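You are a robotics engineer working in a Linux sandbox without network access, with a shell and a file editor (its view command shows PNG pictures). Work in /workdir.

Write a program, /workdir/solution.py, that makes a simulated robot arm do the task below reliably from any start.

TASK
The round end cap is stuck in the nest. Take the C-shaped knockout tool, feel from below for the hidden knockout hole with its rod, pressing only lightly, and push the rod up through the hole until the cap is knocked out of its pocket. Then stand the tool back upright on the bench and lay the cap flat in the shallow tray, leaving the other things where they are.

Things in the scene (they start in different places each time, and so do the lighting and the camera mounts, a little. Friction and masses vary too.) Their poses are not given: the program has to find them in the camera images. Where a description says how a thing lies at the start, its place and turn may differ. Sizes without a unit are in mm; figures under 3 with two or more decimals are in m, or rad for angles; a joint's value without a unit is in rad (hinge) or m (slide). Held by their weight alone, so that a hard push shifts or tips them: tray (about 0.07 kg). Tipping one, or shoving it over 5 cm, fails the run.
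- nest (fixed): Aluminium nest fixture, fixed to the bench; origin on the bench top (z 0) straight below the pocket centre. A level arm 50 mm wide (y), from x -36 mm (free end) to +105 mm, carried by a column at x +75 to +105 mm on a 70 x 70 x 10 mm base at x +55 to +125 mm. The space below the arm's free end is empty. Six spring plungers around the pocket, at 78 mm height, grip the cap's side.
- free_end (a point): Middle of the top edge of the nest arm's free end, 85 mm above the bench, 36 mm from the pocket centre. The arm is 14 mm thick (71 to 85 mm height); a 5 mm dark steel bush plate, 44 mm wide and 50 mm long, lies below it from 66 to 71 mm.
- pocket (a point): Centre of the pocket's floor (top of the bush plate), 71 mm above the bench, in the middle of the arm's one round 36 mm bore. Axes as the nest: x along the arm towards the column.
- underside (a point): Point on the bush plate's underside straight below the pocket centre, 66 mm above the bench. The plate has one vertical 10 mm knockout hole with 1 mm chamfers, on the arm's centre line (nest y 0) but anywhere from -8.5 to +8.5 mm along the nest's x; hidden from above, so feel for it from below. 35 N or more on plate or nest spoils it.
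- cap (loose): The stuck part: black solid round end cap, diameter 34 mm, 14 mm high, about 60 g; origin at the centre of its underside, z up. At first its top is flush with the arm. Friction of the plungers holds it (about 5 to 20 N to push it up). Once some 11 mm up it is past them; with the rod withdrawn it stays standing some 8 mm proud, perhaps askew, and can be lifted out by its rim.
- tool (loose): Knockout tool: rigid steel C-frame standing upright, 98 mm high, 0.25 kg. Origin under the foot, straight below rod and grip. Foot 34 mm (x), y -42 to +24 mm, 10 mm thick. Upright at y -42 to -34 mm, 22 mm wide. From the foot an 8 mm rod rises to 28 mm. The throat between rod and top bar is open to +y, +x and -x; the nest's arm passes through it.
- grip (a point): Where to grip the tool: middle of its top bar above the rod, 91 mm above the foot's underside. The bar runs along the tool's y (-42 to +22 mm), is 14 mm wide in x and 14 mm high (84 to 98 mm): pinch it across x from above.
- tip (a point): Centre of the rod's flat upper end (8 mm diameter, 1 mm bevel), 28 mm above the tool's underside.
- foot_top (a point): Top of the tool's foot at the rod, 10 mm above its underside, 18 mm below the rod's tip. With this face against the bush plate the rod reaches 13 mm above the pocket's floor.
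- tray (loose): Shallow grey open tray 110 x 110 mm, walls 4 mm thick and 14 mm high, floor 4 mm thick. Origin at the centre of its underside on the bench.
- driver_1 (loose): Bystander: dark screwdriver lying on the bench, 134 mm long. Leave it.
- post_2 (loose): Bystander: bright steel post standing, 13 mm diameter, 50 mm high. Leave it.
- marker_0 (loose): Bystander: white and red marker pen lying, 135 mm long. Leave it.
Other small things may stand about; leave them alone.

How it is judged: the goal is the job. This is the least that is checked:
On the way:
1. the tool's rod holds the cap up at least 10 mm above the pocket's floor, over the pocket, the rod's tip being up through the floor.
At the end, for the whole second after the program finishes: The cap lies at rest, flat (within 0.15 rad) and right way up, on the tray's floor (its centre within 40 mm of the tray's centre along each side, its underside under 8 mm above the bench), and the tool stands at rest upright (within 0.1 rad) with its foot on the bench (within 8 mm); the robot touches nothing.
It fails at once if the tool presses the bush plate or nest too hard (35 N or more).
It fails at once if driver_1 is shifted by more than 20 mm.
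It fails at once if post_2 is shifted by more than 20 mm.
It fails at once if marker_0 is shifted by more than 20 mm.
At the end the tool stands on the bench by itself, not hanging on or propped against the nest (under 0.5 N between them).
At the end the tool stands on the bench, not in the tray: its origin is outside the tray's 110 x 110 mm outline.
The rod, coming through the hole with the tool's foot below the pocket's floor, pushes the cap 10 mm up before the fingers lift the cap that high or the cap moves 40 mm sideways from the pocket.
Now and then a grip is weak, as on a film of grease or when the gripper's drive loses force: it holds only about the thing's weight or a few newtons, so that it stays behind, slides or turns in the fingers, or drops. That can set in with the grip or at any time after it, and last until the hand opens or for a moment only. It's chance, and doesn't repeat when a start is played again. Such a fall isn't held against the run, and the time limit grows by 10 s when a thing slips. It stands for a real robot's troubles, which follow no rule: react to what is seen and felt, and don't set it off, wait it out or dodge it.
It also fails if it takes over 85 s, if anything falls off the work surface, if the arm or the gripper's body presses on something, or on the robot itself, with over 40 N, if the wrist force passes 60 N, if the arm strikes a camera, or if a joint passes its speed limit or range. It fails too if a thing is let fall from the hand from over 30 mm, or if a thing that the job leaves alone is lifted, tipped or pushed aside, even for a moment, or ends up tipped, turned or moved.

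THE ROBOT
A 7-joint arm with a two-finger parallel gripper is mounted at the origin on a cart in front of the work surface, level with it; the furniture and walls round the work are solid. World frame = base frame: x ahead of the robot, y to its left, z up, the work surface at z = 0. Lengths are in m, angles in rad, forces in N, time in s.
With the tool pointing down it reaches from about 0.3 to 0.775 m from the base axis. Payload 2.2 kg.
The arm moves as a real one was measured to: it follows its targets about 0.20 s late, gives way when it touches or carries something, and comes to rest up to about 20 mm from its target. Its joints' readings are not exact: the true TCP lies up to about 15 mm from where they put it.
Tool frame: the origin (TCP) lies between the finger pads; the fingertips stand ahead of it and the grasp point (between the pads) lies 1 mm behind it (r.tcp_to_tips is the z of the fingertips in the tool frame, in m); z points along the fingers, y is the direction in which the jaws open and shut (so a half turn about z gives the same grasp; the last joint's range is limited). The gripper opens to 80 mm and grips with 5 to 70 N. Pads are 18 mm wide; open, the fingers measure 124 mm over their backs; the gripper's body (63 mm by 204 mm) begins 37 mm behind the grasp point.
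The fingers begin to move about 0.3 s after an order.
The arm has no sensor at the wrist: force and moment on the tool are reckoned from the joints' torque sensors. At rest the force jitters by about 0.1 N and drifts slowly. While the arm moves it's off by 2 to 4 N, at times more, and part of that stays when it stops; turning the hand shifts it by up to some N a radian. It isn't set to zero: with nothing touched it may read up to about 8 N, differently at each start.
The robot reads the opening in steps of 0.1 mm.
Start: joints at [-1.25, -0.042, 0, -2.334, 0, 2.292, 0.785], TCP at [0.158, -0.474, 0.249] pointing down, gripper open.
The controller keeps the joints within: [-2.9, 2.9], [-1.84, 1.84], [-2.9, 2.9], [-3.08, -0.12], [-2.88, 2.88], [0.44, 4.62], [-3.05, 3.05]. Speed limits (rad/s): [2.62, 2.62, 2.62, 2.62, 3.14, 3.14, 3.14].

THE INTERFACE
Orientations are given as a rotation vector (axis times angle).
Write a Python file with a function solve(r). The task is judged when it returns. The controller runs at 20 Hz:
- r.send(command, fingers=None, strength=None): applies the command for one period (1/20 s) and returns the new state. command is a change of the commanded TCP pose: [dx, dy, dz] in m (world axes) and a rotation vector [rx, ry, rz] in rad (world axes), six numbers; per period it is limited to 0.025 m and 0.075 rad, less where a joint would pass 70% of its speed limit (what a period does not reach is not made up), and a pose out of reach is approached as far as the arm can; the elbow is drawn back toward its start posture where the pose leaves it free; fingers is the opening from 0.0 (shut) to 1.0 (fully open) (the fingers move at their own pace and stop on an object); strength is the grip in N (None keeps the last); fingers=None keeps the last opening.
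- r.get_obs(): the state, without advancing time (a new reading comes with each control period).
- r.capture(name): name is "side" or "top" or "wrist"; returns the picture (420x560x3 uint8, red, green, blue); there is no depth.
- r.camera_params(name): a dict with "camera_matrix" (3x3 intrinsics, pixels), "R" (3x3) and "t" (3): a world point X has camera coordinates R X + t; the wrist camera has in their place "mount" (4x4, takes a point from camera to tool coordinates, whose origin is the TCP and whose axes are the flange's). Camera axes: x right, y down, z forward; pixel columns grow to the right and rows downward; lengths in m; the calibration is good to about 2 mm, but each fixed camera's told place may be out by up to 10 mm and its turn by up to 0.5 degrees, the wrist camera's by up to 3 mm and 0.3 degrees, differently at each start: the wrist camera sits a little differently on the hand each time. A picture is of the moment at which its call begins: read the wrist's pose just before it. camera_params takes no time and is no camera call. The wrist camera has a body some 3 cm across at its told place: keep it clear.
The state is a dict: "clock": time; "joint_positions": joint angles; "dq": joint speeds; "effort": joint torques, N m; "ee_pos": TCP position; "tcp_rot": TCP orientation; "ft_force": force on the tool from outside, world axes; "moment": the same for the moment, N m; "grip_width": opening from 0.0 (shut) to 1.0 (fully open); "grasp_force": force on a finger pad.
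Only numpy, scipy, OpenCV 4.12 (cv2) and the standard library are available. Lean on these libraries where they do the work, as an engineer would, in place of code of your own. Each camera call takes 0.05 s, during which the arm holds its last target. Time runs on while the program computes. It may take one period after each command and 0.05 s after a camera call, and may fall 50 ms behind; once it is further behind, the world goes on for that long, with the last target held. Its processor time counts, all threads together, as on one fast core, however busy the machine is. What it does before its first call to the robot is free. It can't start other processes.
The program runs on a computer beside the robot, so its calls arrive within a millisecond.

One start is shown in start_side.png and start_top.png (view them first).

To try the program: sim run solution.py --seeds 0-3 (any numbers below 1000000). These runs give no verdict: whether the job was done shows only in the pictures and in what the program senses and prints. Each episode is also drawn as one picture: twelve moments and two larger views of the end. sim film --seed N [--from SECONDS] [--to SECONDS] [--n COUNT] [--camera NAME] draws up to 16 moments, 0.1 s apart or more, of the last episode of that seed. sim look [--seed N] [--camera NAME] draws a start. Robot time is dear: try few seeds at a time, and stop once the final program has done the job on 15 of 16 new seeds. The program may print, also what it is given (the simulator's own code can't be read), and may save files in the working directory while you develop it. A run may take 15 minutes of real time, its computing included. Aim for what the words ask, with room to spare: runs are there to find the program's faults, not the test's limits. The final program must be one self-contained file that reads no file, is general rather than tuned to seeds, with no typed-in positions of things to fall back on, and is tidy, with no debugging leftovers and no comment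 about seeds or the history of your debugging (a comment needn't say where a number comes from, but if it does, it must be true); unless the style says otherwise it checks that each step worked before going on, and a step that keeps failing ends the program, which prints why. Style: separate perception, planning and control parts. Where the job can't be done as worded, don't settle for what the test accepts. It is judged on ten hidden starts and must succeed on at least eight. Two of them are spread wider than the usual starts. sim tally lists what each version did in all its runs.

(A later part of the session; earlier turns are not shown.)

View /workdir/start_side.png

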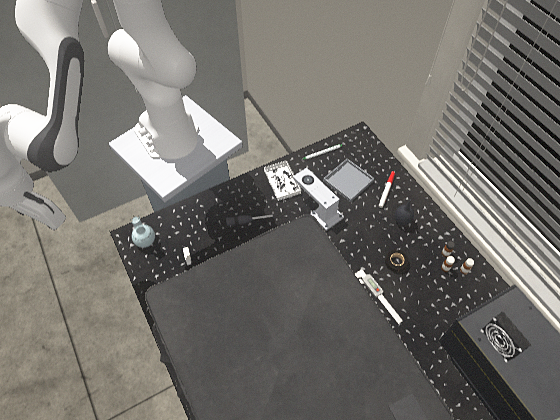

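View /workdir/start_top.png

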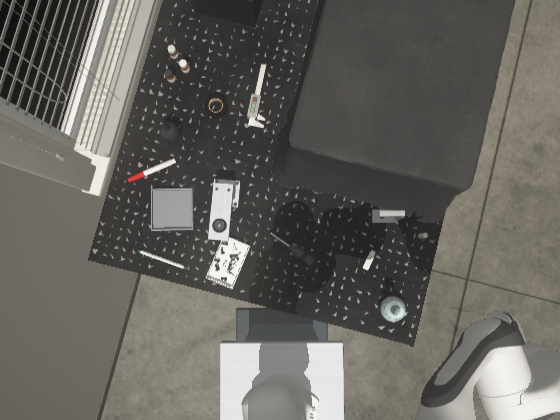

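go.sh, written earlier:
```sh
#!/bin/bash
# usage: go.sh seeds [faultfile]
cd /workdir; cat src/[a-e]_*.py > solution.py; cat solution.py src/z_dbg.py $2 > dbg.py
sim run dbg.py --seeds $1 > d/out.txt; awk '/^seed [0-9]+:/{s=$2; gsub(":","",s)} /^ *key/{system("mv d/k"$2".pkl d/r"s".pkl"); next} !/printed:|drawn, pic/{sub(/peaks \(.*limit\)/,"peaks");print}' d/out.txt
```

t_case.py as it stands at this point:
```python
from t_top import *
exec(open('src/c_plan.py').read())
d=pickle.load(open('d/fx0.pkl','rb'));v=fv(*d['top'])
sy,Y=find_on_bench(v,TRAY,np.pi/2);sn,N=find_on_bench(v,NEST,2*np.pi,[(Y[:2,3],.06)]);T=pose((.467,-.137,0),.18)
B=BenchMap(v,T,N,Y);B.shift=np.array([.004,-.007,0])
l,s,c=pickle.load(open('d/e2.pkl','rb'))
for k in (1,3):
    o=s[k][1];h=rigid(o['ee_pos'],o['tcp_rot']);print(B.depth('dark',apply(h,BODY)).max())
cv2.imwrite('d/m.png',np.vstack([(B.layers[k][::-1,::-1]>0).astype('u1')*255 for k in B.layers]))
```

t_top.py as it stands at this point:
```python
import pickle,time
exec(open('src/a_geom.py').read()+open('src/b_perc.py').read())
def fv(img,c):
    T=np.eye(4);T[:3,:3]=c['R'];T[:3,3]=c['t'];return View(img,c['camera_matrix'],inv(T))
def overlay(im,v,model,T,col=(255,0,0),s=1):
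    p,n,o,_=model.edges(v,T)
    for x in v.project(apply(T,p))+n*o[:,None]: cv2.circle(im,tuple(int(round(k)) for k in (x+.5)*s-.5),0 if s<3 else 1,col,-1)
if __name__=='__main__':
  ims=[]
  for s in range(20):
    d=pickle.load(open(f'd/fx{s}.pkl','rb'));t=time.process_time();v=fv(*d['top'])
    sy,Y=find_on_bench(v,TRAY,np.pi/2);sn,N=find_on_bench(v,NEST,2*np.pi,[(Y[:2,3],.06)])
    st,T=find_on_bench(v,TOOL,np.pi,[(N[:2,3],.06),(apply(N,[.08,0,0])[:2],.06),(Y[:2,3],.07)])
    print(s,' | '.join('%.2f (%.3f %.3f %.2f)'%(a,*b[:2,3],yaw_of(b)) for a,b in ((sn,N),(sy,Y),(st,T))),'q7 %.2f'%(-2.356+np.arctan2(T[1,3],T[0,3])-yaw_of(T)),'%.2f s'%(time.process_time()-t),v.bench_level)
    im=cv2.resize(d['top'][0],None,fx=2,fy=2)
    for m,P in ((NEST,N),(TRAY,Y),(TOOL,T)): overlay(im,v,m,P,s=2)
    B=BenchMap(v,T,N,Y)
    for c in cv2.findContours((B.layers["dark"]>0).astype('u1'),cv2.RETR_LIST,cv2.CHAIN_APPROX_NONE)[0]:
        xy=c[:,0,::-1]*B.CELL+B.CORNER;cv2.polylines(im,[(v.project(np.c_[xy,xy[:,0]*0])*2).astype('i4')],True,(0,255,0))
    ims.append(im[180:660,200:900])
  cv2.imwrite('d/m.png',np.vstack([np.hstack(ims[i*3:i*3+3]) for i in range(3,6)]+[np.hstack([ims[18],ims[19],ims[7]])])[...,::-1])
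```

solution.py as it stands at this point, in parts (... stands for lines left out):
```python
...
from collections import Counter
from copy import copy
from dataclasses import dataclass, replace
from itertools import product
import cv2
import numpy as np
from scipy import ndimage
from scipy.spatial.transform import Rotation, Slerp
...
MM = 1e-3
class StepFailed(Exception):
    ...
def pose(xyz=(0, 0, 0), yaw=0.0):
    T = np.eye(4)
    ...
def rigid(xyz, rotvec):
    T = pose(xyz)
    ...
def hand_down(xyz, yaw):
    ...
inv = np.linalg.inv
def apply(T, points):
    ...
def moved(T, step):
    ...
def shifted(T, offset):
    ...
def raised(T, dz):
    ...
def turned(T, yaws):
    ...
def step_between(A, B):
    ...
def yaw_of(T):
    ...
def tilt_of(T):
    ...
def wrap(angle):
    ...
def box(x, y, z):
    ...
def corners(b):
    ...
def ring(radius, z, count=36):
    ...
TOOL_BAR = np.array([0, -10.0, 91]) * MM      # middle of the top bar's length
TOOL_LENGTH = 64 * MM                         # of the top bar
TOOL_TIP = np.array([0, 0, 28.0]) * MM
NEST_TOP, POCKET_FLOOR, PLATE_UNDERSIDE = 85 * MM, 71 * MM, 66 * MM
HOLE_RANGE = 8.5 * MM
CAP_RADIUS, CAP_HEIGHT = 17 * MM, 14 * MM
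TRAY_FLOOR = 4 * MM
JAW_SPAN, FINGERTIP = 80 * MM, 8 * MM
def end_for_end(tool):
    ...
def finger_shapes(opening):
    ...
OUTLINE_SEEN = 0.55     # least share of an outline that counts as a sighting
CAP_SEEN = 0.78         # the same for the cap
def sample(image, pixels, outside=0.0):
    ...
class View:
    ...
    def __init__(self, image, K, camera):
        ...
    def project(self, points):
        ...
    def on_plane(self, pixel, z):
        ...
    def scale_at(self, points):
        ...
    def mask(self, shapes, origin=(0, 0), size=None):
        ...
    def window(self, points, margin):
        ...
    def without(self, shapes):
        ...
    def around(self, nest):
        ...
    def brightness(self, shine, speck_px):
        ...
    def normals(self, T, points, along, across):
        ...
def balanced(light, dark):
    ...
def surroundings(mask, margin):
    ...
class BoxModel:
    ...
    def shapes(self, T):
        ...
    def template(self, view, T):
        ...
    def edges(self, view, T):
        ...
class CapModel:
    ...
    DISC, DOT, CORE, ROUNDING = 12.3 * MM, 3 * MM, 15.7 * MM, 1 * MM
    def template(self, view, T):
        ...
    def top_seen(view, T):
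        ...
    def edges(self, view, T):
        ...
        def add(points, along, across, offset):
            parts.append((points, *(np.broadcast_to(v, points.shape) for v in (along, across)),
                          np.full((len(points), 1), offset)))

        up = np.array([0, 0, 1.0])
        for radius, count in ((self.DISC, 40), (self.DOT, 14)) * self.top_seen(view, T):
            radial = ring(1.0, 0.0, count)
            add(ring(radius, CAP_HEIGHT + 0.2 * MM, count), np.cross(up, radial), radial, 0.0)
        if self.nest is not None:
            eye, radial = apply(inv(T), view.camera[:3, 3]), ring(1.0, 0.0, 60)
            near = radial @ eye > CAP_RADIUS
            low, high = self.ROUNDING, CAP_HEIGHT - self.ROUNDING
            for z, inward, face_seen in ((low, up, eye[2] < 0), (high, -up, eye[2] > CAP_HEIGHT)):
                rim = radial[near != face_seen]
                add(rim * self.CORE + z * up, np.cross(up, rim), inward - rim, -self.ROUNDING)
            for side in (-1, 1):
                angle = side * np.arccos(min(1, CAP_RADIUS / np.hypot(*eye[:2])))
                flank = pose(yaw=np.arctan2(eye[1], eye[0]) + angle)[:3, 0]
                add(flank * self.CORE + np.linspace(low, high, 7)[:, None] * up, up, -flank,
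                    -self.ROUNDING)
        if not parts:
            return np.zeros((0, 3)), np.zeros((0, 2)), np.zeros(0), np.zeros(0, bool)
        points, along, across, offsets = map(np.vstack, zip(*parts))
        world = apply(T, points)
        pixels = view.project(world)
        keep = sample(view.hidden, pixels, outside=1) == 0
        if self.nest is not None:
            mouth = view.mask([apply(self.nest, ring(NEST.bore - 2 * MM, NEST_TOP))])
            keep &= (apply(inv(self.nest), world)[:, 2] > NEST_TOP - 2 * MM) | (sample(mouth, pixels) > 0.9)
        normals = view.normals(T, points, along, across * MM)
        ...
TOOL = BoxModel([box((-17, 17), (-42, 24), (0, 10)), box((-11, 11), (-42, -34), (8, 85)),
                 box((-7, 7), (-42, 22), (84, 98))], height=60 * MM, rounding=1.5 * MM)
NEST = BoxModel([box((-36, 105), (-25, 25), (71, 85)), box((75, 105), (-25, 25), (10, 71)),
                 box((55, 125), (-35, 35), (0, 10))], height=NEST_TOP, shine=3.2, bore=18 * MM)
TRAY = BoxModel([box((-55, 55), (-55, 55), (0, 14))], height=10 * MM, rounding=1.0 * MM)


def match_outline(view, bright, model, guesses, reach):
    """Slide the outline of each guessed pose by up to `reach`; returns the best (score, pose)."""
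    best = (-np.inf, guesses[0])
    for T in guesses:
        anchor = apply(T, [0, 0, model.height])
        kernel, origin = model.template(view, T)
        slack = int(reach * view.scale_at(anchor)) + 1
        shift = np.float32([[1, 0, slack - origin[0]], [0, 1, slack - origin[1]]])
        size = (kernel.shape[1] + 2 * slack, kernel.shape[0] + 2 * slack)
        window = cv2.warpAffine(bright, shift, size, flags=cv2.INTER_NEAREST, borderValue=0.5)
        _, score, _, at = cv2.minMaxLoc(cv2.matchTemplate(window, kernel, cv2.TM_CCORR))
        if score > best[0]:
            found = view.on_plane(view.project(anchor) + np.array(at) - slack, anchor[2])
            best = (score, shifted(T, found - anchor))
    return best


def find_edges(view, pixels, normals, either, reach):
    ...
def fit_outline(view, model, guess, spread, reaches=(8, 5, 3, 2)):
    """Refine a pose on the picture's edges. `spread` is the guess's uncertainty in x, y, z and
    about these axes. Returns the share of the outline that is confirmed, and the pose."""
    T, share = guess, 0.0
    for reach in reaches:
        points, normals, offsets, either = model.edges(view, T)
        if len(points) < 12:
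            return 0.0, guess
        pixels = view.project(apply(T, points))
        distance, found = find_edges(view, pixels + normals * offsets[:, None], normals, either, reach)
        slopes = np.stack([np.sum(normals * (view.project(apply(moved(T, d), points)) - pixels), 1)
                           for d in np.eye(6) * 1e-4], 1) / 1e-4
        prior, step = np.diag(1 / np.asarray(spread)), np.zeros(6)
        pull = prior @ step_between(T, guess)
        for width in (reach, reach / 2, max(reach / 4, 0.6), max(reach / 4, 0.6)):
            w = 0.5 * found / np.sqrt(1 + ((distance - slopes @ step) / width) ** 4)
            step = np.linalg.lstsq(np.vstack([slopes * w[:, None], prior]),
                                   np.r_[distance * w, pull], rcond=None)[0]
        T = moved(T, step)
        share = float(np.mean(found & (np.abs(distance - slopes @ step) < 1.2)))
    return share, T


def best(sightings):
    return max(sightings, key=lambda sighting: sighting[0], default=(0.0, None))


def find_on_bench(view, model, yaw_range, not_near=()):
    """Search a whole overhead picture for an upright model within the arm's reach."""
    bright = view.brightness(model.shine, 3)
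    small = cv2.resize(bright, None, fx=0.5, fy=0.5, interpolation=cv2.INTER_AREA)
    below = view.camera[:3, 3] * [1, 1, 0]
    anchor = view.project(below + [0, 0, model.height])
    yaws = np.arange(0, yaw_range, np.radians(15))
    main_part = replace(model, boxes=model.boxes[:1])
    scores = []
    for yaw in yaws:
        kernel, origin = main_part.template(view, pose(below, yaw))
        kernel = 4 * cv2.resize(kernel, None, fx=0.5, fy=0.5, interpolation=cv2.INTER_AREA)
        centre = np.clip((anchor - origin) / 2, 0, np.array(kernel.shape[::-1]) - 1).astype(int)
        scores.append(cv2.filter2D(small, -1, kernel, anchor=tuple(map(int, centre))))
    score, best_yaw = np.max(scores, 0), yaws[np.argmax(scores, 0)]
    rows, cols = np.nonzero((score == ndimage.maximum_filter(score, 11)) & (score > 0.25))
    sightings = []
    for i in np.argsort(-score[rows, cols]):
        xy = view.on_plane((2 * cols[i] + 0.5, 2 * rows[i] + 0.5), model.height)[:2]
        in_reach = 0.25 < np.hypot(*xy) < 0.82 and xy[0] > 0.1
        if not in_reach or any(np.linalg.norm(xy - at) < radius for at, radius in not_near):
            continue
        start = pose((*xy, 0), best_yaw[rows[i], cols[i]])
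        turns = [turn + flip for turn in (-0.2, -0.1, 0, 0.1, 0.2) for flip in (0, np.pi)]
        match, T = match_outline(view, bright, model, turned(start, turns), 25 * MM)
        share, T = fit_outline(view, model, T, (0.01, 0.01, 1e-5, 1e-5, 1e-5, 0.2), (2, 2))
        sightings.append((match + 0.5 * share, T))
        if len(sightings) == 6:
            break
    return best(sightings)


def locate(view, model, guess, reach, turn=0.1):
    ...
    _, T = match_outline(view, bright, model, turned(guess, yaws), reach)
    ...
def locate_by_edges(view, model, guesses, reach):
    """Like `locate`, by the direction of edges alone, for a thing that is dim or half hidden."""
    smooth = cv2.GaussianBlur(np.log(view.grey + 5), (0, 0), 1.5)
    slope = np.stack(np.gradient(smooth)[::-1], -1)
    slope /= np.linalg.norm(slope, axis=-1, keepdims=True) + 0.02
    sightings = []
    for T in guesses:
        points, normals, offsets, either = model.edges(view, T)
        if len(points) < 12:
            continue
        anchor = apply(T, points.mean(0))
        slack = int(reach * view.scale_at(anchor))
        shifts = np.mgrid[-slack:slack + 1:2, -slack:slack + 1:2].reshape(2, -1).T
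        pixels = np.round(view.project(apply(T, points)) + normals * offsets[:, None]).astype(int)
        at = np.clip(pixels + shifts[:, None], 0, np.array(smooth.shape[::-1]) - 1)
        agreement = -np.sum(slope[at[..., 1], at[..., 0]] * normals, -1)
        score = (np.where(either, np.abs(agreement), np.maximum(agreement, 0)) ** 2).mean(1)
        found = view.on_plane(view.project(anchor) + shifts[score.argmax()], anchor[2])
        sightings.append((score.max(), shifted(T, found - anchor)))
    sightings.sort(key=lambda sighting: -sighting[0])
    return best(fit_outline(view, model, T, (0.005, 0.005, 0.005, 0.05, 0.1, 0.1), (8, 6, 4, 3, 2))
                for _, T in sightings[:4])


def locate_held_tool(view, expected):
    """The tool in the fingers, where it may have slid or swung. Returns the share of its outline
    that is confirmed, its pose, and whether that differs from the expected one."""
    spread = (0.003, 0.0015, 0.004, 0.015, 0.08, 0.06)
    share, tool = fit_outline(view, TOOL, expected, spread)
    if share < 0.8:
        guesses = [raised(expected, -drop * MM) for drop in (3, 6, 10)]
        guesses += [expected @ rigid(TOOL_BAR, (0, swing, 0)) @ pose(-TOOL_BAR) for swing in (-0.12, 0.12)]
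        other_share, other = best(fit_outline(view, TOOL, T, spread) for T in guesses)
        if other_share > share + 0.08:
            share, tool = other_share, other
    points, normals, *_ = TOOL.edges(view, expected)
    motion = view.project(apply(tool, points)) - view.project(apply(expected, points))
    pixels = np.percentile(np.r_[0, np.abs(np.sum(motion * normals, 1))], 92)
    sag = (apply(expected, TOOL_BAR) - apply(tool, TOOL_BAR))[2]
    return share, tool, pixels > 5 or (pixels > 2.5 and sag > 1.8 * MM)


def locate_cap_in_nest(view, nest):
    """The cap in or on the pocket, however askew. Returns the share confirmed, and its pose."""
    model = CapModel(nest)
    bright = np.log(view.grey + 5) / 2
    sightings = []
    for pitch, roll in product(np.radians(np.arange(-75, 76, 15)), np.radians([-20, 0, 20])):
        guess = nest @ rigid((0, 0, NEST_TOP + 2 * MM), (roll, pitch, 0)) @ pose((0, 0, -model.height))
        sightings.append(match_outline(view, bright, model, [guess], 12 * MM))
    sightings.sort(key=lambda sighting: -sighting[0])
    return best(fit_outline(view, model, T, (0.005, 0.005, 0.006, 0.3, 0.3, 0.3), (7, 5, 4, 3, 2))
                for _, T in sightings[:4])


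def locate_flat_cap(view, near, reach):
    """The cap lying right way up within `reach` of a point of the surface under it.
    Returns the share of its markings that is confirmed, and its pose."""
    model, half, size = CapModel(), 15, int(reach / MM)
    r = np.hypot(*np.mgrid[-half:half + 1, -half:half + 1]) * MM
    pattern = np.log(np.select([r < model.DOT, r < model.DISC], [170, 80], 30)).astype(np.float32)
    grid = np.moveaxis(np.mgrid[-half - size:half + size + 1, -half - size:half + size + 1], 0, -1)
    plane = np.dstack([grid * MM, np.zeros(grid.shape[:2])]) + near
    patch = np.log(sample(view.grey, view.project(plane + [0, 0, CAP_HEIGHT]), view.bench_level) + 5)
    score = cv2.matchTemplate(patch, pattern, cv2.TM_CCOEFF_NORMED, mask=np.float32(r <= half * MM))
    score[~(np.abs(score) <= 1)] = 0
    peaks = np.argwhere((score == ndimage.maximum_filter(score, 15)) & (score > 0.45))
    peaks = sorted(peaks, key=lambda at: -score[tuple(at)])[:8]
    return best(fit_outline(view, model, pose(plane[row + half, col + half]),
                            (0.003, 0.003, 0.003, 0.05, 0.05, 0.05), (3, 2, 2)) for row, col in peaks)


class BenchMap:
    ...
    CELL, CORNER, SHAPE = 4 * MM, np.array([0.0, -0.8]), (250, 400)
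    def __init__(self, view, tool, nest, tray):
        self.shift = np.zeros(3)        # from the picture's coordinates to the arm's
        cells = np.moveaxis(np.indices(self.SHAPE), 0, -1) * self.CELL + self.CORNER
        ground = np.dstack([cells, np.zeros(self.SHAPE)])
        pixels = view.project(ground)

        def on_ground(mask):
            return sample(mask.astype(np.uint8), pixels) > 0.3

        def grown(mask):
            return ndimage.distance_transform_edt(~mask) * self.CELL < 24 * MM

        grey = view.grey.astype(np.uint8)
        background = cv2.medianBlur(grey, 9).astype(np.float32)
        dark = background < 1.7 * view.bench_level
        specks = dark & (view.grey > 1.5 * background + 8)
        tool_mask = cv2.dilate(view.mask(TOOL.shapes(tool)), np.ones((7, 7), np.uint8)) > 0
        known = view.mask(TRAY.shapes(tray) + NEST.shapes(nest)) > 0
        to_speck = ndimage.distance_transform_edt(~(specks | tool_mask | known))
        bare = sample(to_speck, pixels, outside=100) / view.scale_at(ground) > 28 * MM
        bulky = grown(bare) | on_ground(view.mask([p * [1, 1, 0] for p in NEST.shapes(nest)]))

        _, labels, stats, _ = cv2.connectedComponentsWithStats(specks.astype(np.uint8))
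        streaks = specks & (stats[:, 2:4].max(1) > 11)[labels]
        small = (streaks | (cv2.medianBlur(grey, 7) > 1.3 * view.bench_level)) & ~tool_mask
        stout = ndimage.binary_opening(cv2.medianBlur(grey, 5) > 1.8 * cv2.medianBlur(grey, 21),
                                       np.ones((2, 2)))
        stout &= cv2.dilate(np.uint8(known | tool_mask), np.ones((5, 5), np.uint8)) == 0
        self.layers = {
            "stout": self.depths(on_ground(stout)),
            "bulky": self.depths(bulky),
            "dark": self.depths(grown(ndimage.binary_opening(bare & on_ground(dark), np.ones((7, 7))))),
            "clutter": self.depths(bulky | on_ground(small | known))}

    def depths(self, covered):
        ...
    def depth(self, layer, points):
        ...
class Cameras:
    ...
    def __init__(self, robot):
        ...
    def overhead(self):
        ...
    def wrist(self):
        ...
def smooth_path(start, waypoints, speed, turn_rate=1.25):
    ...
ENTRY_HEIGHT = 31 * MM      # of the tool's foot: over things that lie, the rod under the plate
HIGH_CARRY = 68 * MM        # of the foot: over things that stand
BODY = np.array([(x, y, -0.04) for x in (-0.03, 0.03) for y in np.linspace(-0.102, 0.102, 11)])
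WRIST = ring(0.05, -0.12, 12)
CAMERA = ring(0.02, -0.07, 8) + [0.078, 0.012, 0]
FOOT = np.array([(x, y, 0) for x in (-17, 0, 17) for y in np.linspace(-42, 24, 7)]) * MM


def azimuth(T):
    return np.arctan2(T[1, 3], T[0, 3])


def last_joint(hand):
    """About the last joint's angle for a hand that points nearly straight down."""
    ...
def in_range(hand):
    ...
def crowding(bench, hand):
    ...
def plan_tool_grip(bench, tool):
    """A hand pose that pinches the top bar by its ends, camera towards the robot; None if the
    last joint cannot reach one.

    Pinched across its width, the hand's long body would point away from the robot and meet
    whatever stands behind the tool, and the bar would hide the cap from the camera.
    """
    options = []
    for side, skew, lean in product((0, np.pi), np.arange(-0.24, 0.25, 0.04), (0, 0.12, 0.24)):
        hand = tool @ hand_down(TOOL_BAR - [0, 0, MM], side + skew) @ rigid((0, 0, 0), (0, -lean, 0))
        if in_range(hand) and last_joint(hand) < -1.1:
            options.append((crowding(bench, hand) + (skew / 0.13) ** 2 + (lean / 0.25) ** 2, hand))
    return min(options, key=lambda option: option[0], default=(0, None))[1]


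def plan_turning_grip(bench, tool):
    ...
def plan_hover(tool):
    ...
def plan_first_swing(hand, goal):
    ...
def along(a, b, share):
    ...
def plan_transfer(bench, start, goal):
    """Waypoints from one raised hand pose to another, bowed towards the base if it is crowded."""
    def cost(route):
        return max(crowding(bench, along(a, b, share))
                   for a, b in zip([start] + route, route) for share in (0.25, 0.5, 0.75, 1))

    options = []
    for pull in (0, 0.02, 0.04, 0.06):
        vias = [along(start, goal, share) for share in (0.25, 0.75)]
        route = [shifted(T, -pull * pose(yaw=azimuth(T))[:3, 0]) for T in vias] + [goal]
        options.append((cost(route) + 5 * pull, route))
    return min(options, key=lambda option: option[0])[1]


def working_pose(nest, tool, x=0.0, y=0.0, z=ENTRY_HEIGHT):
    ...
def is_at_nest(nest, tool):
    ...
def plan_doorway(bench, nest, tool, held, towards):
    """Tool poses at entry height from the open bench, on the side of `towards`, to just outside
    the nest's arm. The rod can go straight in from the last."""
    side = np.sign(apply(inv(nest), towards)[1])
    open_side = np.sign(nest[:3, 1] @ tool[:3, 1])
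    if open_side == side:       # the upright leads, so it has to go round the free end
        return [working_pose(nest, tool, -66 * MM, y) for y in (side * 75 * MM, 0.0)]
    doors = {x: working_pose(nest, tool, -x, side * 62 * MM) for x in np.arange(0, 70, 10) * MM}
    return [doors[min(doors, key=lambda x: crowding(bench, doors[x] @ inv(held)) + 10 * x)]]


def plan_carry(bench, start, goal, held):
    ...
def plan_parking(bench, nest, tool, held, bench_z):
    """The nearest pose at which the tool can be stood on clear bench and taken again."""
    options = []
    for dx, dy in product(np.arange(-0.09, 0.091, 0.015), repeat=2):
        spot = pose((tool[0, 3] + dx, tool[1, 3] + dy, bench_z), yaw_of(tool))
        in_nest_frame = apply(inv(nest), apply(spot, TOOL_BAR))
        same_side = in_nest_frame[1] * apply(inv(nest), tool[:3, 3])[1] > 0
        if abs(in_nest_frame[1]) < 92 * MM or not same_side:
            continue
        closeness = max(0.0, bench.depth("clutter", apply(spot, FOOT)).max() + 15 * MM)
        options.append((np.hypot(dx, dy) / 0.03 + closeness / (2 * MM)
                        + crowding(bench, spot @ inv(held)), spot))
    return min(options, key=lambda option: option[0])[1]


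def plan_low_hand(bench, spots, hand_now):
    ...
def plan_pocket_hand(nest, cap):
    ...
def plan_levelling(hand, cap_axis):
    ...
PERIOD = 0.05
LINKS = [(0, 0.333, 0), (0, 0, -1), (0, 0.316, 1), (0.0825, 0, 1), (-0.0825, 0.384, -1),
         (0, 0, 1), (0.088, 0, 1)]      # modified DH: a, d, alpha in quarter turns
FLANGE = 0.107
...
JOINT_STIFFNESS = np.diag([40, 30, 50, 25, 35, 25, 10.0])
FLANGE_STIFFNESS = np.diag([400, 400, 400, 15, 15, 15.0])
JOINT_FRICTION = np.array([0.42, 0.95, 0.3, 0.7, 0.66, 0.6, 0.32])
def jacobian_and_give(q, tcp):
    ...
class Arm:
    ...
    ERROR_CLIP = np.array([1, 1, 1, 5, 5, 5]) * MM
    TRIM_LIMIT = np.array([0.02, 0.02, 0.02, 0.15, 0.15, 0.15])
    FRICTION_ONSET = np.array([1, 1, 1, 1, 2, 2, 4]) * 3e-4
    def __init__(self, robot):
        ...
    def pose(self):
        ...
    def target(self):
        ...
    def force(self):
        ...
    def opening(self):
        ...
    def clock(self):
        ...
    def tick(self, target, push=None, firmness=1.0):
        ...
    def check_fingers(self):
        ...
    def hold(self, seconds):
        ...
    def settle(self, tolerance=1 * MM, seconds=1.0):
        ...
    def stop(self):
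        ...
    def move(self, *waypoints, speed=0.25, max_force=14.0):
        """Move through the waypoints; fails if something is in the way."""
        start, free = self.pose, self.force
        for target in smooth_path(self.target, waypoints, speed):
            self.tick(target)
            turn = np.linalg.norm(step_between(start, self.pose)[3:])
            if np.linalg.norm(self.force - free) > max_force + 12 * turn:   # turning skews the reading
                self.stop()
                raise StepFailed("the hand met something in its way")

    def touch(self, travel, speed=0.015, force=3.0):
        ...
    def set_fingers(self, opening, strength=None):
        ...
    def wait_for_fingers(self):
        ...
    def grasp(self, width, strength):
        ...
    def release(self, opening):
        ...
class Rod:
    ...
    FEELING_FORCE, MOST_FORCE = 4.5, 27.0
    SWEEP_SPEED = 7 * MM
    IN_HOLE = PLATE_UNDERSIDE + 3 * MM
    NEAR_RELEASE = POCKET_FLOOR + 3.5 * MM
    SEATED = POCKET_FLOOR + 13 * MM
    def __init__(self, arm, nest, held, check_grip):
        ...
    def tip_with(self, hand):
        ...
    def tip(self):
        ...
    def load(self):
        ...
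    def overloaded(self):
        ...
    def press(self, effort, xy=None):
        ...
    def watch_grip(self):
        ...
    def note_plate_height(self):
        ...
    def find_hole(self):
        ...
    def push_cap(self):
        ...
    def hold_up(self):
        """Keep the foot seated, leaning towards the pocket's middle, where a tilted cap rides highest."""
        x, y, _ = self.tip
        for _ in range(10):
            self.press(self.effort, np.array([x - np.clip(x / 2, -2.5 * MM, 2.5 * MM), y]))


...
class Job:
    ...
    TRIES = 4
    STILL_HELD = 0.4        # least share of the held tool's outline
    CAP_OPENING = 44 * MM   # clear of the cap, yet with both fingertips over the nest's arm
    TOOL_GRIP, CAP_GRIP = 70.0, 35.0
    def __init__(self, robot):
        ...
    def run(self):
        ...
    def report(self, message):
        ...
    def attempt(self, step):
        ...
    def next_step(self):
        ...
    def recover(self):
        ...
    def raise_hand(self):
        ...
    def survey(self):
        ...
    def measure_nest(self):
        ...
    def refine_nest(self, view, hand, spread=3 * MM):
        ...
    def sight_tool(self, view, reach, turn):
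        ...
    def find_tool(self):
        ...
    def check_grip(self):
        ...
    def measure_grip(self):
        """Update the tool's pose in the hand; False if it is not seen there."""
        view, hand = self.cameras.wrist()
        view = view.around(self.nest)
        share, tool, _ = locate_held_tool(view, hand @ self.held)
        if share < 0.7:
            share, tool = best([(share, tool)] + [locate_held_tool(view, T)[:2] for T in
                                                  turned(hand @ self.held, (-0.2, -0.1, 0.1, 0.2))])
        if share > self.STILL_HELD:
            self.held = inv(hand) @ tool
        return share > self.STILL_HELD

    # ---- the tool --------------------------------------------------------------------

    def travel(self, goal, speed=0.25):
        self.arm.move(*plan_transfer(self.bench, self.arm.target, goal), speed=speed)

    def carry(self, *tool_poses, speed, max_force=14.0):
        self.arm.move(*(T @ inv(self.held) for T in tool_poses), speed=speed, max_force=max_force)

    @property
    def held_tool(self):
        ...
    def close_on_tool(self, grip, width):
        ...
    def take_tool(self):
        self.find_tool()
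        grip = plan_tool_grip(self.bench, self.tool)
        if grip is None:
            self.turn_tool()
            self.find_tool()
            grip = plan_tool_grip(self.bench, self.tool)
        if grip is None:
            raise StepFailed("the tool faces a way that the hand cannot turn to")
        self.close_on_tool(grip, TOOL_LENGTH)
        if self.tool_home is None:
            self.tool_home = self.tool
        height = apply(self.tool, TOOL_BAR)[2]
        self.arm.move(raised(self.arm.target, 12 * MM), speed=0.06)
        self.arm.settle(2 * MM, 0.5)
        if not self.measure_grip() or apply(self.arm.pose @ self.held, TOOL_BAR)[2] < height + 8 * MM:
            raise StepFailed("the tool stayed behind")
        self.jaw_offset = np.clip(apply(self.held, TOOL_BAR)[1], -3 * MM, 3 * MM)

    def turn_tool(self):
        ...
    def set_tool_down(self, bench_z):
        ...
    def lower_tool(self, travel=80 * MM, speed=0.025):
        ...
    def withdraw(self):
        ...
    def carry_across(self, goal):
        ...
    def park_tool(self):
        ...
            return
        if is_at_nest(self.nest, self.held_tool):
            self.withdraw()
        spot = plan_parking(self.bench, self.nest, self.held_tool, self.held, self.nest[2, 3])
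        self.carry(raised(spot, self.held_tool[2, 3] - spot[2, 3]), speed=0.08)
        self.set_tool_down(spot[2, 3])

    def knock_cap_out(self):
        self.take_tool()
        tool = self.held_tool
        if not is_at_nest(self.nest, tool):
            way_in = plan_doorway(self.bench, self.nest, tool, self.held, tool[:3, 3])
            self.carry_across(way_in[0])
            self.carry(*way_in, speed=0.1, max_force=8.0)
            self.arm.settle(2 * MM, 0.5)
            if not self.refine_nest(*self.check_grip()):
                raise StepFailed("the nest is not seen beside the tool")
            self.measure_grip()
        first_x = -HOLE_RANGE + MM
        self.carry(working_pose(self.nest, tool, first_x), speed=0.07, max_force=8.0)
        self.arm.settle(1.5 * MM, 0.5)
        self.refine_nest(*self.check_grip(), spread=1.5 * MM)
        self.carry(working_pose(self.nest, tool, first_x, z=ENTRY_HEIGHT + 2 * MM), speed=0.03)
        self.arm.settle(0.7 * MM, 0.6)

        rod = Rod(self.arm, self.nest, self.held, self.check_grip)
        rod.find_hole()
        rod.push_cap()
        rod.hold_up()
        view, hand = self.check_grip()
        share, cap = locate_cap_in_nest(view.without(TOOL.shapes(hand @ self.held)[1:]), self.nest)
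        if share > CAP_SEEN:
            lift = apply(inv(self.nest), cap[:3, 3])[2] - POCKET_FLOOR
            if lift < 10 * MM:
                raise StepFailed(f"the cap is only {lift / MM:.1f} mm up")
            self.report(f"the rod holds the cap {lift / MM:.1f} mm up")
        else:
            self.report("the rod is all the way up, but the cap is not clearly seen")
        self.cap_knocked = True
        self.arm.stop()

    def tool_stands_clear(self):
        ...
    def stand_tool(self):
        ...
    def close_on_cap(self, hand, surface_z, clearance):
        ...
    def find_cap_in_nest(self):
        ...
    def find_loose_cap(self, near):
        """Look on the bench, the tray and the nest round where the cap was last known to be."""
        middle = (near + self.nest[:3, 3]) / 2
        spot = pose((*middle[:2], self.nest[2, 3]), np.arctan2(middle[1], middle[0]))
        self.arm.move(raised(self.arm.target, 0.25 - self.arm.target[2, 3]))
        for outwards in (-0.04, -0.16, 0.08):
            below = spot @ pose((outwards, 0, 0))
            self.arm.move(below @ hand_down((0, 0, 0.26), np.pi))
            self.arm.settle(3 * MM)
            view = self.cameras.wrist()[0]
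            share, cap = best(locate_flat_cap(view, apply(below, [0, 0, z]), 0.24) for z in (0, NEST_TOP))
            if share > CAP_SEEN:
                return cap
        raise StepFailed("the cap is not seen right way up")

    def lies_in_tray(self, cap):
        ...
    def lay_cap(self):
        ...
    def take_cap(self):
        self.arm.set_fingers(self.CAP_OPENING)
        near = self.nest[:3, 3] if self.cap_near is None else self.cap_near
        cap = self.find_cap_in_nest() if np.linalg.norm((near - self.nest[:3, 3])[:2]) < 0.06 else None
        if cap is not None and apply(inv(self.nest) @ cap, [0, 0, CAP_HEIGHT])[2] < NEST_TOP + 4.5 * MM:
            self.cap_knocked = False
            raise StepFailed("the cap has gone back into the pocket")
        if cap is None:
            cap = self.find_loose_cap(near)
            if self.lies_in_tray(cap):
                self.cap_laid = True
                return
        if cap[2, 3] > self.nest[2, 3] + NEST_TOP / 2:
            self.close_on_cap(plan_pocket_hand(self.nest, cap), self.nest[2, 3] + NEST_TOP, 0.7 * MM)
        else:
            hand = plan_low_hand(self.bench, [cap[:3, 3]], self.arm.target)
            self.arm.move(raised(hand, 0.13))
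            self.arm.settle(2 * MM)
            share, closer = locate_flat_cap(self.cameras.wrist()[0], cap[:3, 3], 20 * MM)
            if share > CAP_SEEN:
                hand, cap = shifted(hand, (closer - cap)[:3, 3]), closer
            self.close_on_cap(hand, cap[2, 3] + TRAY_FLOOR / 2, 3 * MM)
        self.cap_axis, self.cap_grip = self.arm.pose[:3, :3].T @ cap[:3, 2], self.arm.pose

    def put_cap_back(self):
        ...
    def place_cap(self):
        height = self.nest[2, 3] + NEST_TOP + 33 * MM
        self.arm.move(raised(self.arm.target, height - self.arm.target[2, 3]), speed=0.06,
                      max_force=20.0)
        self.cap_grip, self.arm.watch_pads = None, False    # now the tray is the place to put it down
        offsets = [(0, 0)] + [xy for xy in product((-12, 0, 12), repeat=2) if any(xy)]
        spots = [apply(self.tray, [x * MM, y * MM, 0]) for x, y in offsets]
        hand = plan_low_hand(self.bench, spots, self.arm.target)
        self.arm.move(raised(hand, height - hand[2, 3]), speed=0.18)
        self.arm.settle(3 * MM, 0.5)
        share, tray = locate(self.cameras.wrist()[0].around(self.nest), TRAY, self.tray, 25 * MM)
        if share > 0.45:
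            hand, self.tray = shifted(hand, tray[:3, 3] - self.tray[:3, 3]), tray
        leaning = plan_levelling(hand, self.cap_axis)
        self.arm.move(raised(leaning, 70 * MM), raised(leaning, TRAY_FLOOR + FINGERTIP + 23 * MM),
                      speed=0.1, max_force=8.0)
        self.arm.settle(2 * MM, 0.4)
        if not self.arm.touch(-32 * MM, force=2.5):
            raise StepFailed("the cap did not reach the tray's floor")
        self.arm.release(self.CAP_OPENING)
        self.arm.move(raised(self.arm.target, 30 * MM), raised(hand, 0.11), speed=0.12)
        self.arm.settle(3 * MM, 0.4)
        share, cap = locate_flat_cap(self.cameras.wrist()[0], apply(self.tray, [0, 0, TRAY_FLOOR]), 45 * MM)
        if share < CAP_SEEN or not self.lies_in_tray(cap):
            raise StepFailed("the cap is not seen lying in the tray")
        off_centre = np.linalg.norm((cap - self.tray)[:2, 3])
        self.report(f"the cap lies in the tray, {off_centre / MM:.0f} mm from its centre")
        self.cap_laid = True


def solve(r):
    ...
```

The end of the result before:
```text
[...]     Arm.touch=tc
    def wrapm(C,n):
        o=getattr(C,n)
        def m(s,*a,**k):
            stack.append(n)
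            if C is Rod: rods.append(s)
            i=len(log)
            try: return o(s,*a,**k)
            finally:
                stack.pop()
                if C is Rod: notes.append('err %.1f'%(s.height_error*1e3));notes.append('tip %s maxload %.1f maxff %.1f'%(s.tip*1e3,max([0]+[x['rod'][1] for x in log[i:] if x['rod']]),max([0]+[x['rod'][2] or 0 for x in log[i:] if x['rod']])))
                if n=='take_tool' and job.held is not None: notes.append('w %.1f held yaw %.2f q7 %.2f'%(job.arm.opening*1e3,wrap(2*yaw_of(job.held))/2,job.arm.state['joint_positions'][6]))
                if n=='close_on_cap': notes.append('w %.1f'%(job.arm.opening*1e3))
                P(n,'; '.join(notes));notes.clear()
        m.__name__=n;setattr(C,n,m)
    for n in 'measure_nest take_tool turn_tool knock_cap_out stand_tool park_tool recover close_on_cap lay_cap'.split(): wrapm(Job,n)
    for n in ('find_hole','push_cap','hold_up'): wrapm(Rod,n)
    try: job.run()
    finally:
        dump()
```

```bash
cd /workdir && cp -r src src_bak && python3 - <<'E'
import re
def sub(f,pairs):
    s=open(f).read()
    for a,b in pairs:
        assert s.count(a)==1,(f,a,s.count(a))
        s=s.replace(a,b)
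    open(f,'w').write(s)
sub('src/c_plan.py',[
("def azimuth(T):",'''def cheapest(options):
    """The choice with the least cost among (cost, choice) pairs; None if there are none."""
    return min(options, key=lambda option: option[0], default=(0, None))[1]


def azimuth(T):'''),
("""        hand = tool @ hand_down(TOOL_BAR - [0, 0, MM], side + skew) @ rigid((0, 0, 0), (0, -lean, 0))
""","""        upright = tool @ hand_down(TOOL_BAR - [0, 0, MM], side + skew)
        hand = upright @ rigid((0, 0, 0), (0, -lean, 0))
"""),
("""hand))
    return min(options, key=lambda option: option[0], default=(0, None))[1]""","""hand))
    return cheapest(options)"""),
("""route))
    return min(options, key=lambda option: option[0])[1]""","""route))
    return cheapest(options)"""),
("""spot))
    return min(options, key=lambda option: option[0])[1]""","""spot))
    if not options:
        raise StepFailed("there is no place nearby to stand the tool")
    return cheapest(options)"""),
("""hand))
    return min(options, key=lambda option: option[0])[1]""","""hand))
    return cheapest(options)"""),
("""    doors = {x: working_pose(nest, tool, -x, side * 62 * MM) for x in np.arange(0, 70, 10) * MM}
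    return [doors[min(doors, key=lambda x: crowding(bench, doors[x] @ inv(held)) + 10 * x)]]
""","""    doors = [(x, working_pose(nest, tool, -x, side * 62 * MM)) for x in np.arange(0, 70, 10) * MM]
    return [cheapest((crowding(bench, door @ inv(held)) + 10 * x, door) for x, door in doors)]
"""),
])
sub('src/d_ctrl.py',[
("""            turn = np.linalg.norm(step_between(start, self.pose)[3:])
            if np.linalg.norm(self.force - free) > max_force + 12 * turn:   # turning skews the reading
""","""            turn = np.linalg.norm(step_between(start, self.pose)[3:])   # turning skews the reading
            if np.linalg.norm(self.force - free) > max_force + 12 * turn:
"""),
('''"""Keep the foot seated, leaning towards the pocket's middle, where a tilted cap rides highest."""''',
 '''"""Keep the foot seated, leaning to the pocket's middle where a tilted cap rides highest."""'''),
])
sub('src/b_perc.py',[
("""            keep &= (apply(inv(self.nest), world)[:, 2] > NEST_TOP - 2 * MM) | (sample(mouth, pixels) > 0.9)
""","""            proud = apply(inv(self.nest), world)[:, 2] > NEST_TOP - 2 * MM
            keep &= proud | (sample(mouth, pixels) > 0.9)
"""),
("""    best = (-np.inf, guesses[0])
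    for T in guesses:""","""    sightings = []
    for T in guesses:"""),
("""        if score > best[0]:
            found = view.on_plane(view.project(anchor) + np.array(at) - slack, anchor[2])
            best = (score, shifted(T, found - anchor))
    return best
""","""        found = view.on_plane(view.project(anchor) + np.array(at) - slack, anchor[2])
        sightings.append((score, shifted(T, found - anchor)))
    return best(sightings)
"""),
("""def best(sightings):
    return max(sightings, key=lambda sighting: sighting[0], default=(0.0, None))


""",""),
("def match_outline(",'''def best(sightings):
    """The (score, pose) pair with the highest score."""
    return max(sightings, key=lambda sighting: sighting[0], default=(0.0, None))


def match_outline('''),
("""        distance, found = find_edges(view, pixels + normals * offsets[:, None], normals, either, reach)
""","""        outline = pixels + normals * offsets[:, None]
        distance, found = find_edges(view, outline, normals, either, reach)
"""),
("""        guesses += [expected @ rigid(TOOL_BAR, (0, swing, 0)) @ pose(-TOOL_BAR) for swing in (-0.12, 0.12)]
""","""        guesses += [expected @ rigid(TOOL_BAR, (0, swing, 0)) @ pose(-TOOL_BAR)
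                    for swing in (-0.12, 0.12)]
"""),
("""        guess = nest @ rigid((0, 0, NEST_TOP + 2 * MM), (roll, pitch, 0)) @ pose((0, 0, -model.height))
""","""        middle = nest @ rigid((0, 0, NEST_TOP + 2 * MM), (roll, pitch, 0))
        guess = middle @ pose((0, 0, -model.height))
"""),
("""    return best(fit_outline(view, model, pose(plane[row + half, col + half]),
                            (0.003, 0.003, 0.003, 0.05, 0.05, 0.05), (3, 2, 2)) for row, col in peaks)
""","""    guesses = [pose(plane[row + half, col + half]) for row, col in peaks]
    return best(fit_outline(view, model, T, (0.003, 0.003, 0.003, 0.05, 0.05, 0.05), (3, 2, 2))
                for T in guesses)
"""),
("""        self.layers = {
""","""        draped = grown(ndimage.binary_opening(bare & on_ground(dark), np.ones((7, 7))))
        self.layers = {
"""),
("""self.depths(grown(ndimage.binary_opening(bare & on_ground(dark), np.ones((7, 7))))),""","self.depths(draped),"),
])
sub('src/e_job.py',[
("""            share, tool = best([(share, tool)] + [locate_held_tool(view, T)[:2] for T in
                                                  turned(hand @ self.held, (-0.2, -0.1, 0.1, 0.2))])
""","""            guesses = turned(hand @ self.held, (-0.2, -0.1, 0.1, 0.2))
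            share, tool = best([(share, tool)] + [locate_held_tool(view, T)[:2] for T in guesses])
"""),
("""    def travel(self, goal, speed=0.25):
        self.arm.move(*plan_transfer(self.bench, self.arm.target, goal), speed=speed)""",
"""    def travel(self, goal):
        self.arm.move(*plan_transfer(self.bench, self.arm.target, goal))"""),
("""        height = apply(self.tool, TOOL_BAR)[2]
""","""        lifted = apply(self.tool, TOOL_BAR)[2] + 8 * MM
"""),
("[2] < height + 8 * MM:","[2] < lifted:"),
("""    def knock_cap_out(self):
        self.take_tool()
        tool = self.held_tool
""",'''    def knock_cap_out(self):
        self.take_tool()
        self.bring_rod_under_plate()
        rod = Rod(self.arm, self.nest, self.held, self.check_grip)
        rod.find_hole()
        rod.push_cap()
        rod.hold_up()
        self.check_cap_is_up()
        self.cap_knocked = True
        self.arm.stop()

    def bring_rod_under_plate(self):
        """Thread the tool over the nest's arm, up to the near end of the hole's range."""
        tool = self.held_tool
'''),
("""        self.arm.settle(0.7 * MM, 0.6)

        rod = Rod(self.arm, self.nest, self.held, self.check_grip)
        rod.find_hole()
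        rod.push_cap()
        rod.hold_up()
""","""        self.arm.settle(0.7 * MM, 0.6)

    def check_cap_is_up(self):
"""),
("""not clearly seen")
        self.cap_knocked = True
        self.arm.stop()
""","""not clearly seen")
"""),
("""            share, cap = best(locate_flat_cap(view, apply(below, [0, 0, z]), 0.24) for z in (0, NEST_TOP))
""","""            share, cap = best(locate_flat_cap(view, apply(below, [0, 0, z]), 0.24)
                              for z in (0, NEST_TOP))
"""),
("""        cap = self.find_cap_in_nest() if np.linalg.norm((near - self.nest[:3, 3])[:2]) < 0.06 else None
        if cap is not None and apply(inv(self.nest) @ cap, [0, 0, CAP_HEIGHT])[2] < NEST_TOP + 4.5 * MM:
            self.cap_knocked = False
            raise StepFailed("the cap has gone back into the pocket")
        if cap is None:
""","""        near_nest = np.linalg.norm((near - self.nest[:3, 3])[:2]) < 60 * MM
        cap = self.find_cap_in_nest() if near_nest else None
        if cap is None:
"""),
("""                return
        if cap[2, 3] > self.nest[2, 3] + NEST_TOP / 2:
            self.close_on_cap(plan_pocket_hand(self.nest, cap), self.nest[2, 3] + NEST_TOP, 0.7 * MM)
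""","""                return
        elif apply(inv(self.nest) @ cap, [0, 0, CAP_HEIGHT])[2] < NEST_TOP + 4.5 * MM:
            self.cap_knocked = False
            raise StepFailed("the cap has gone back into the pocket")
        if cap[2, 3] > self.nest[2, 3] + NEST_TOP / 2:
            hand = plan_pocket_hand(self.nest, cap)
            self.close_on_cap(hand, self.nest[2, 3] + NEST_TOP, 0.7 * MM)
"""),
("""        self.cap_grip, self.arm.watch_pads = None, False    # now the tray is the place to put it down
""","""        # Once the cap is clear of the nest, the tray is the nearest safe place even for a weak grip.
        self.cap_grip, self.arm.watch_pads = None, False
"""),
("""        self.arm.settle(3 * MM, 0.4)
        share, cap = locate_flat_cap(self.cameras.wrist()[0], apply(self.tray, [0, 0, TRAY_FLOOR]), 45 * MM)
""","""        self.arm.settle(3 * MM, 0.4)
        floor = apply(self.tray, [0, 0, TRAY_FLOOR])
        share, cap = locate_flat_cap(self.cameras.wrist()[0], floor, 45 * MM)
"""),
])
E
cat src/[a-e]_*.py > solution.py; awk 'length>100{print FILENAME":"FNR": "length}' solution.py; python3 -m pyflakes solution.py 2>&1 | head; python3 -c "import solution"; sim run solution.py --seeds 100-103
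```

```text
solution.py:506: 101
solution.py:997: 101
solution.py:1494: 101
seed 100: ran (44.14 s, 0.39 s of it while the program computed)
  peaks (forces smoothed over 0.04 s; joint_speed as a share of its limit): {'wrist_N': 10.31, 'joint_speed': 0.44}
  printed:
    21.9 s: the rod holds the cap 11.0 mm up
    29.9 s: the tool stands on the bench
    42.8 s: the cap lies in the tray, 3 mm from its centre
    42.8 s: done
seed 101: ran (42.89 s, 0.44 s of it while the program computed)
  peaks (forces smoothed over 0.04 s; joint_speed as a share of its limit): {'wrist_N': 9.17, 'joint_speed': 0.34}
  printed:
    21.3 s: the rod holds the cap 13.0 mm up
    29.0 s: the tool stands on the bench
    41.5 s: the cap lies in the tray, 9 mm from its centre
    41.5 s: done
seed 102: ran (68.14 s, 0.39 s of it while the program computed)
  peaks (forces smoothed over 0.04 s; joint_speed as a share of its limit): {'wrist_N': 9.52, 'joint_speed': 0.65}
  printed:
    24.8 s: knock_cap_out failed: the tool has shifted in the fingers
    43.5 s: the rod holds the cap 12.1 mm up
    53.5 s: the tool stands on the bench
    66.8 s: the cap lies in the tray, 4 mm from its centre
    66.8 s: done
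seed 103: ran (46.38 s, 0.38 s of it while the program computed)
  peaks (forces smoothed over 0.04 s; joint_speed as a share of its limit): {'wrist_N': 10.29, 'joint_speed': 0.34}
  printed:
    23.2 s: the rod holds the cap 12.7 mm up
    31.3 s: the tool stands on the bench
    45.0 s: the cap lies in the tray, 4 mm from its centre
    45.0 s: done
seed 100 drawn, picture: /workdir/pics/film_81_100.png
seed 101 drawn, picture: /workdir/pics/film_81_101.png
seed 102 drawn, picture: /workdir/pics/film_81_102.png
seed 103 drawn, picture: /workdir/pics/film_81_103.png
4 run
```

View /workdir/pics/film_81_102.png

```bash
cd /workdir; sed -n '506p;997p;1494p' solution.py; sim tally | tail -12
```

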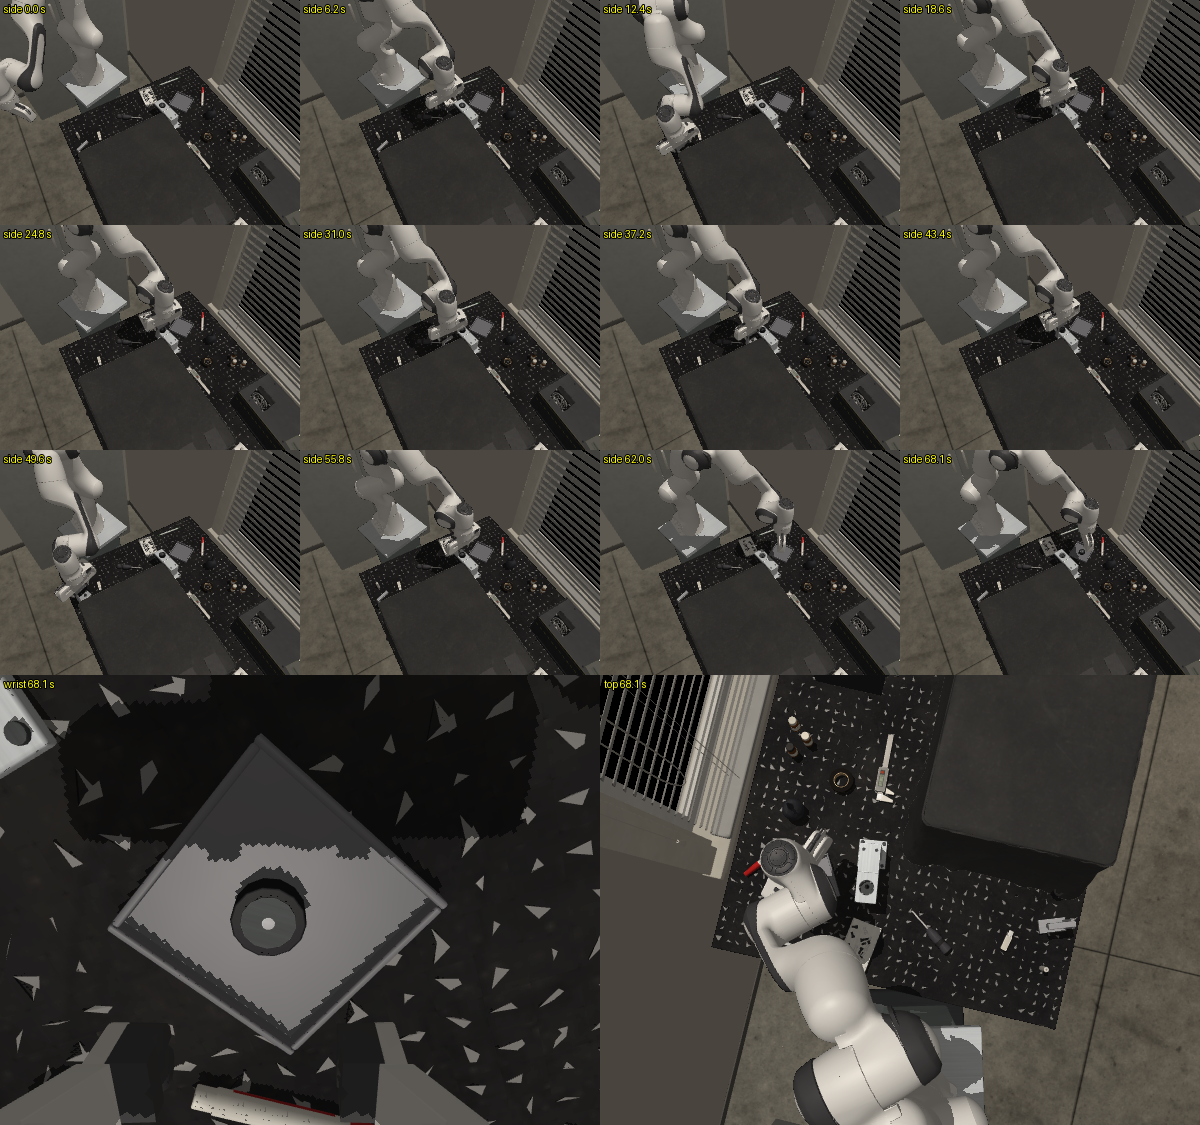

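```text
    patch = np.log(sample(view.grey, view.project(plane + [0, 0, CAP_HEIGHT]), view.bench_level) + 5)
        """Press upwards for one period, towards `xy` or else yielding sideways; returns the rise."""
        # Once the cap is clear of the nest, the tray is the nearest safe place even for a weak grip.
version 13, dbg.py: 1 runs, on seeds 9; peak wrist force 8 N, highest fall 19 mm, largest shift of a thing to be left alone 0 mm
version 14, dbg.py: 1 runs, on seeds 10; peak wrist force 10 N, highest fall 52 mm, largest shift of a thing to be left alone 0 mm
version 15, dbg.py: 1 runs, on seeds 13; peak wrist force 9 N, highest fall 80 mm, largest shift of a thing to be left alone 0 mm
version 16, dbg.py: 1 runs, on seeds 8; peak wrist force 8 N, highest fall 12 mm, largest shift of a thing to be left alone 0 mm
version 17, dbg.py: 1 runs, on seeds 9; peak wrist force 26 N, highest fall 31 mm, largest shift of a thing to be left alone 0 mm
version 18, dbg.py: 1 runs, on seeds 10; peak wrist force 9 N, highest fall 18 mm, largest shift of a thing to be left alone 0 mm
version 19, dbg.py: 1 runs, on seeds 11; peak wrist force 10 N, highest fall 0 mm, largest shift of a thing to be left alone 0 mm
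version 20, dbg.py: 1 runs, on seeds 9; peak wrist force 9 N, highest fall 31 mm, largest shift of a thing to be left alone 0 mm
version 21, dbg.py: 1 runs, on seeds 11; peak wrist force 10 N, highest fall 60 mm, largest shift of a thing to be left alone 0 mm
version 22, dbg.py: 1 runs, on seeds 15; peak wrist force 10 N, highest fall 2 mm, largest shift of a thing to be left alone 0 mm
version 23, dbg.py: 1 runs, on seeds 17; peak wrist force 8 N, highest fall 84 mm, largest shift of a thing to be left alone 4 mm
version 24, solution.py as it stands: 4 runs, on seeds 100-103; peak wrist force 10 N, highest fall 1 mm, largest shift of a thing to be left alone 0 mm
```

```bash
cd /workdir; python3 - <<'E'
def sub(f,pairs):
    s=open(f).read()
    for a,b in pairs:
        assert s.count(a)==1,(f,a,s.count(a))
        s=s.replace(a,b)
    open(f,'w').write(s)
sub('src/b_perc.py',[("""    patch = np.log(sample(view.grey, view.project(plane + [0, 0, CAP_HEIGHT]), view.bench_level) + 5)
""","""    pixels = view.project(plane + [0, 0, CAP_HEIGHT])
    patch = np.log(sample(view.grey, pixels, view.bench_level) + 5)
""")])
sub('src/d_ctrl.py',[("Press upwards for one period, towards `xy` or else yielding sideways; returns the rise.","Press up for one period, towards `xy` or else yielding sideways; returns the rise.")])
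sub('src/e_job.py',[("# Once the cap is clear of the nest, the tray is the nearest safe place even for a weak grip.","# From here on the tray is the nearest safe place for the cap, even if the grip weakens.")])
E
./go.sh 102
```

```text
seed 102: ran (49.63 s, 0.38 s of it while the program computed)
  peaks: {'wrist_N': 8.81, 'joint_speed': 0.37}
    5.4 measure_nest #0 NE 0.97 d14.2
    12.6 take_tool #1 TO 0.93 d8.3; #1 TO 0.63 d9.5; tool [ 391.3 -342.     1.6] yaw 0.07 skew -0.20 lean 0.00 crowd 0.0 q7 -2.93; #2 TO 0.95 d1.2; #2 TO 0.72 d3.1; #3 H0.95; w 63.6 held yaw -0.20 q7 -2.95
    22.9 find_hole carry z 71; #4 H0.93; #5 H0.92; #5 N[-0.9  0.5 -1.3]; #6 H0.91; #7 H0.79; #7 N[0.  0.7 0.6]; touch True 5.8; err 0.6; tip [ 6.2  0.5 69.4] maxload 5.3 maxff 5.1
    25.0 push_cap #8 H0.98; #9 H0.98; #10 H0.97; #11 H0.97; err 0.6; tip [ 7.1  0.  83.5] maxload 7.0 maxff 9.2
    25.5 hold_up err 0.6; tip [ 5.4  0.2 83.8] maxload 5.8 maxff 5.1
    25.5 s: the rod holds the cap 14.8 mm up
    25.5 knock_cap_out #12 H0.97; #12 cap 1.00 [ 4.6  0.3 14.8] tilt [-46.9 -10. ]
    35.4 s: the tool stands on the bench
    35.4 stand_tool #13 H0.92; carry z 70; #14 H0.88; touch True -5.8; #15 TO 0.94 d1.2; #15 TO 0.81 d1.5
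    42.2 close_on_cap #16 N[ 0.4 -0.6  0. ]; #16 cap 0.99 [ 4.3  1.3 10.8] tilt [-36.3  -8.7]; touch True -4.2; w 32.9
    48.3 s: the cap lies in the tray, 3 mm from its centre
    48.3 lay_cap #17 TR 0.83 d1.8; touch True -9.1; #18 flat 1.00 [ 3.4 -0.5  3.7]
    48.3 s: done
1 run
```

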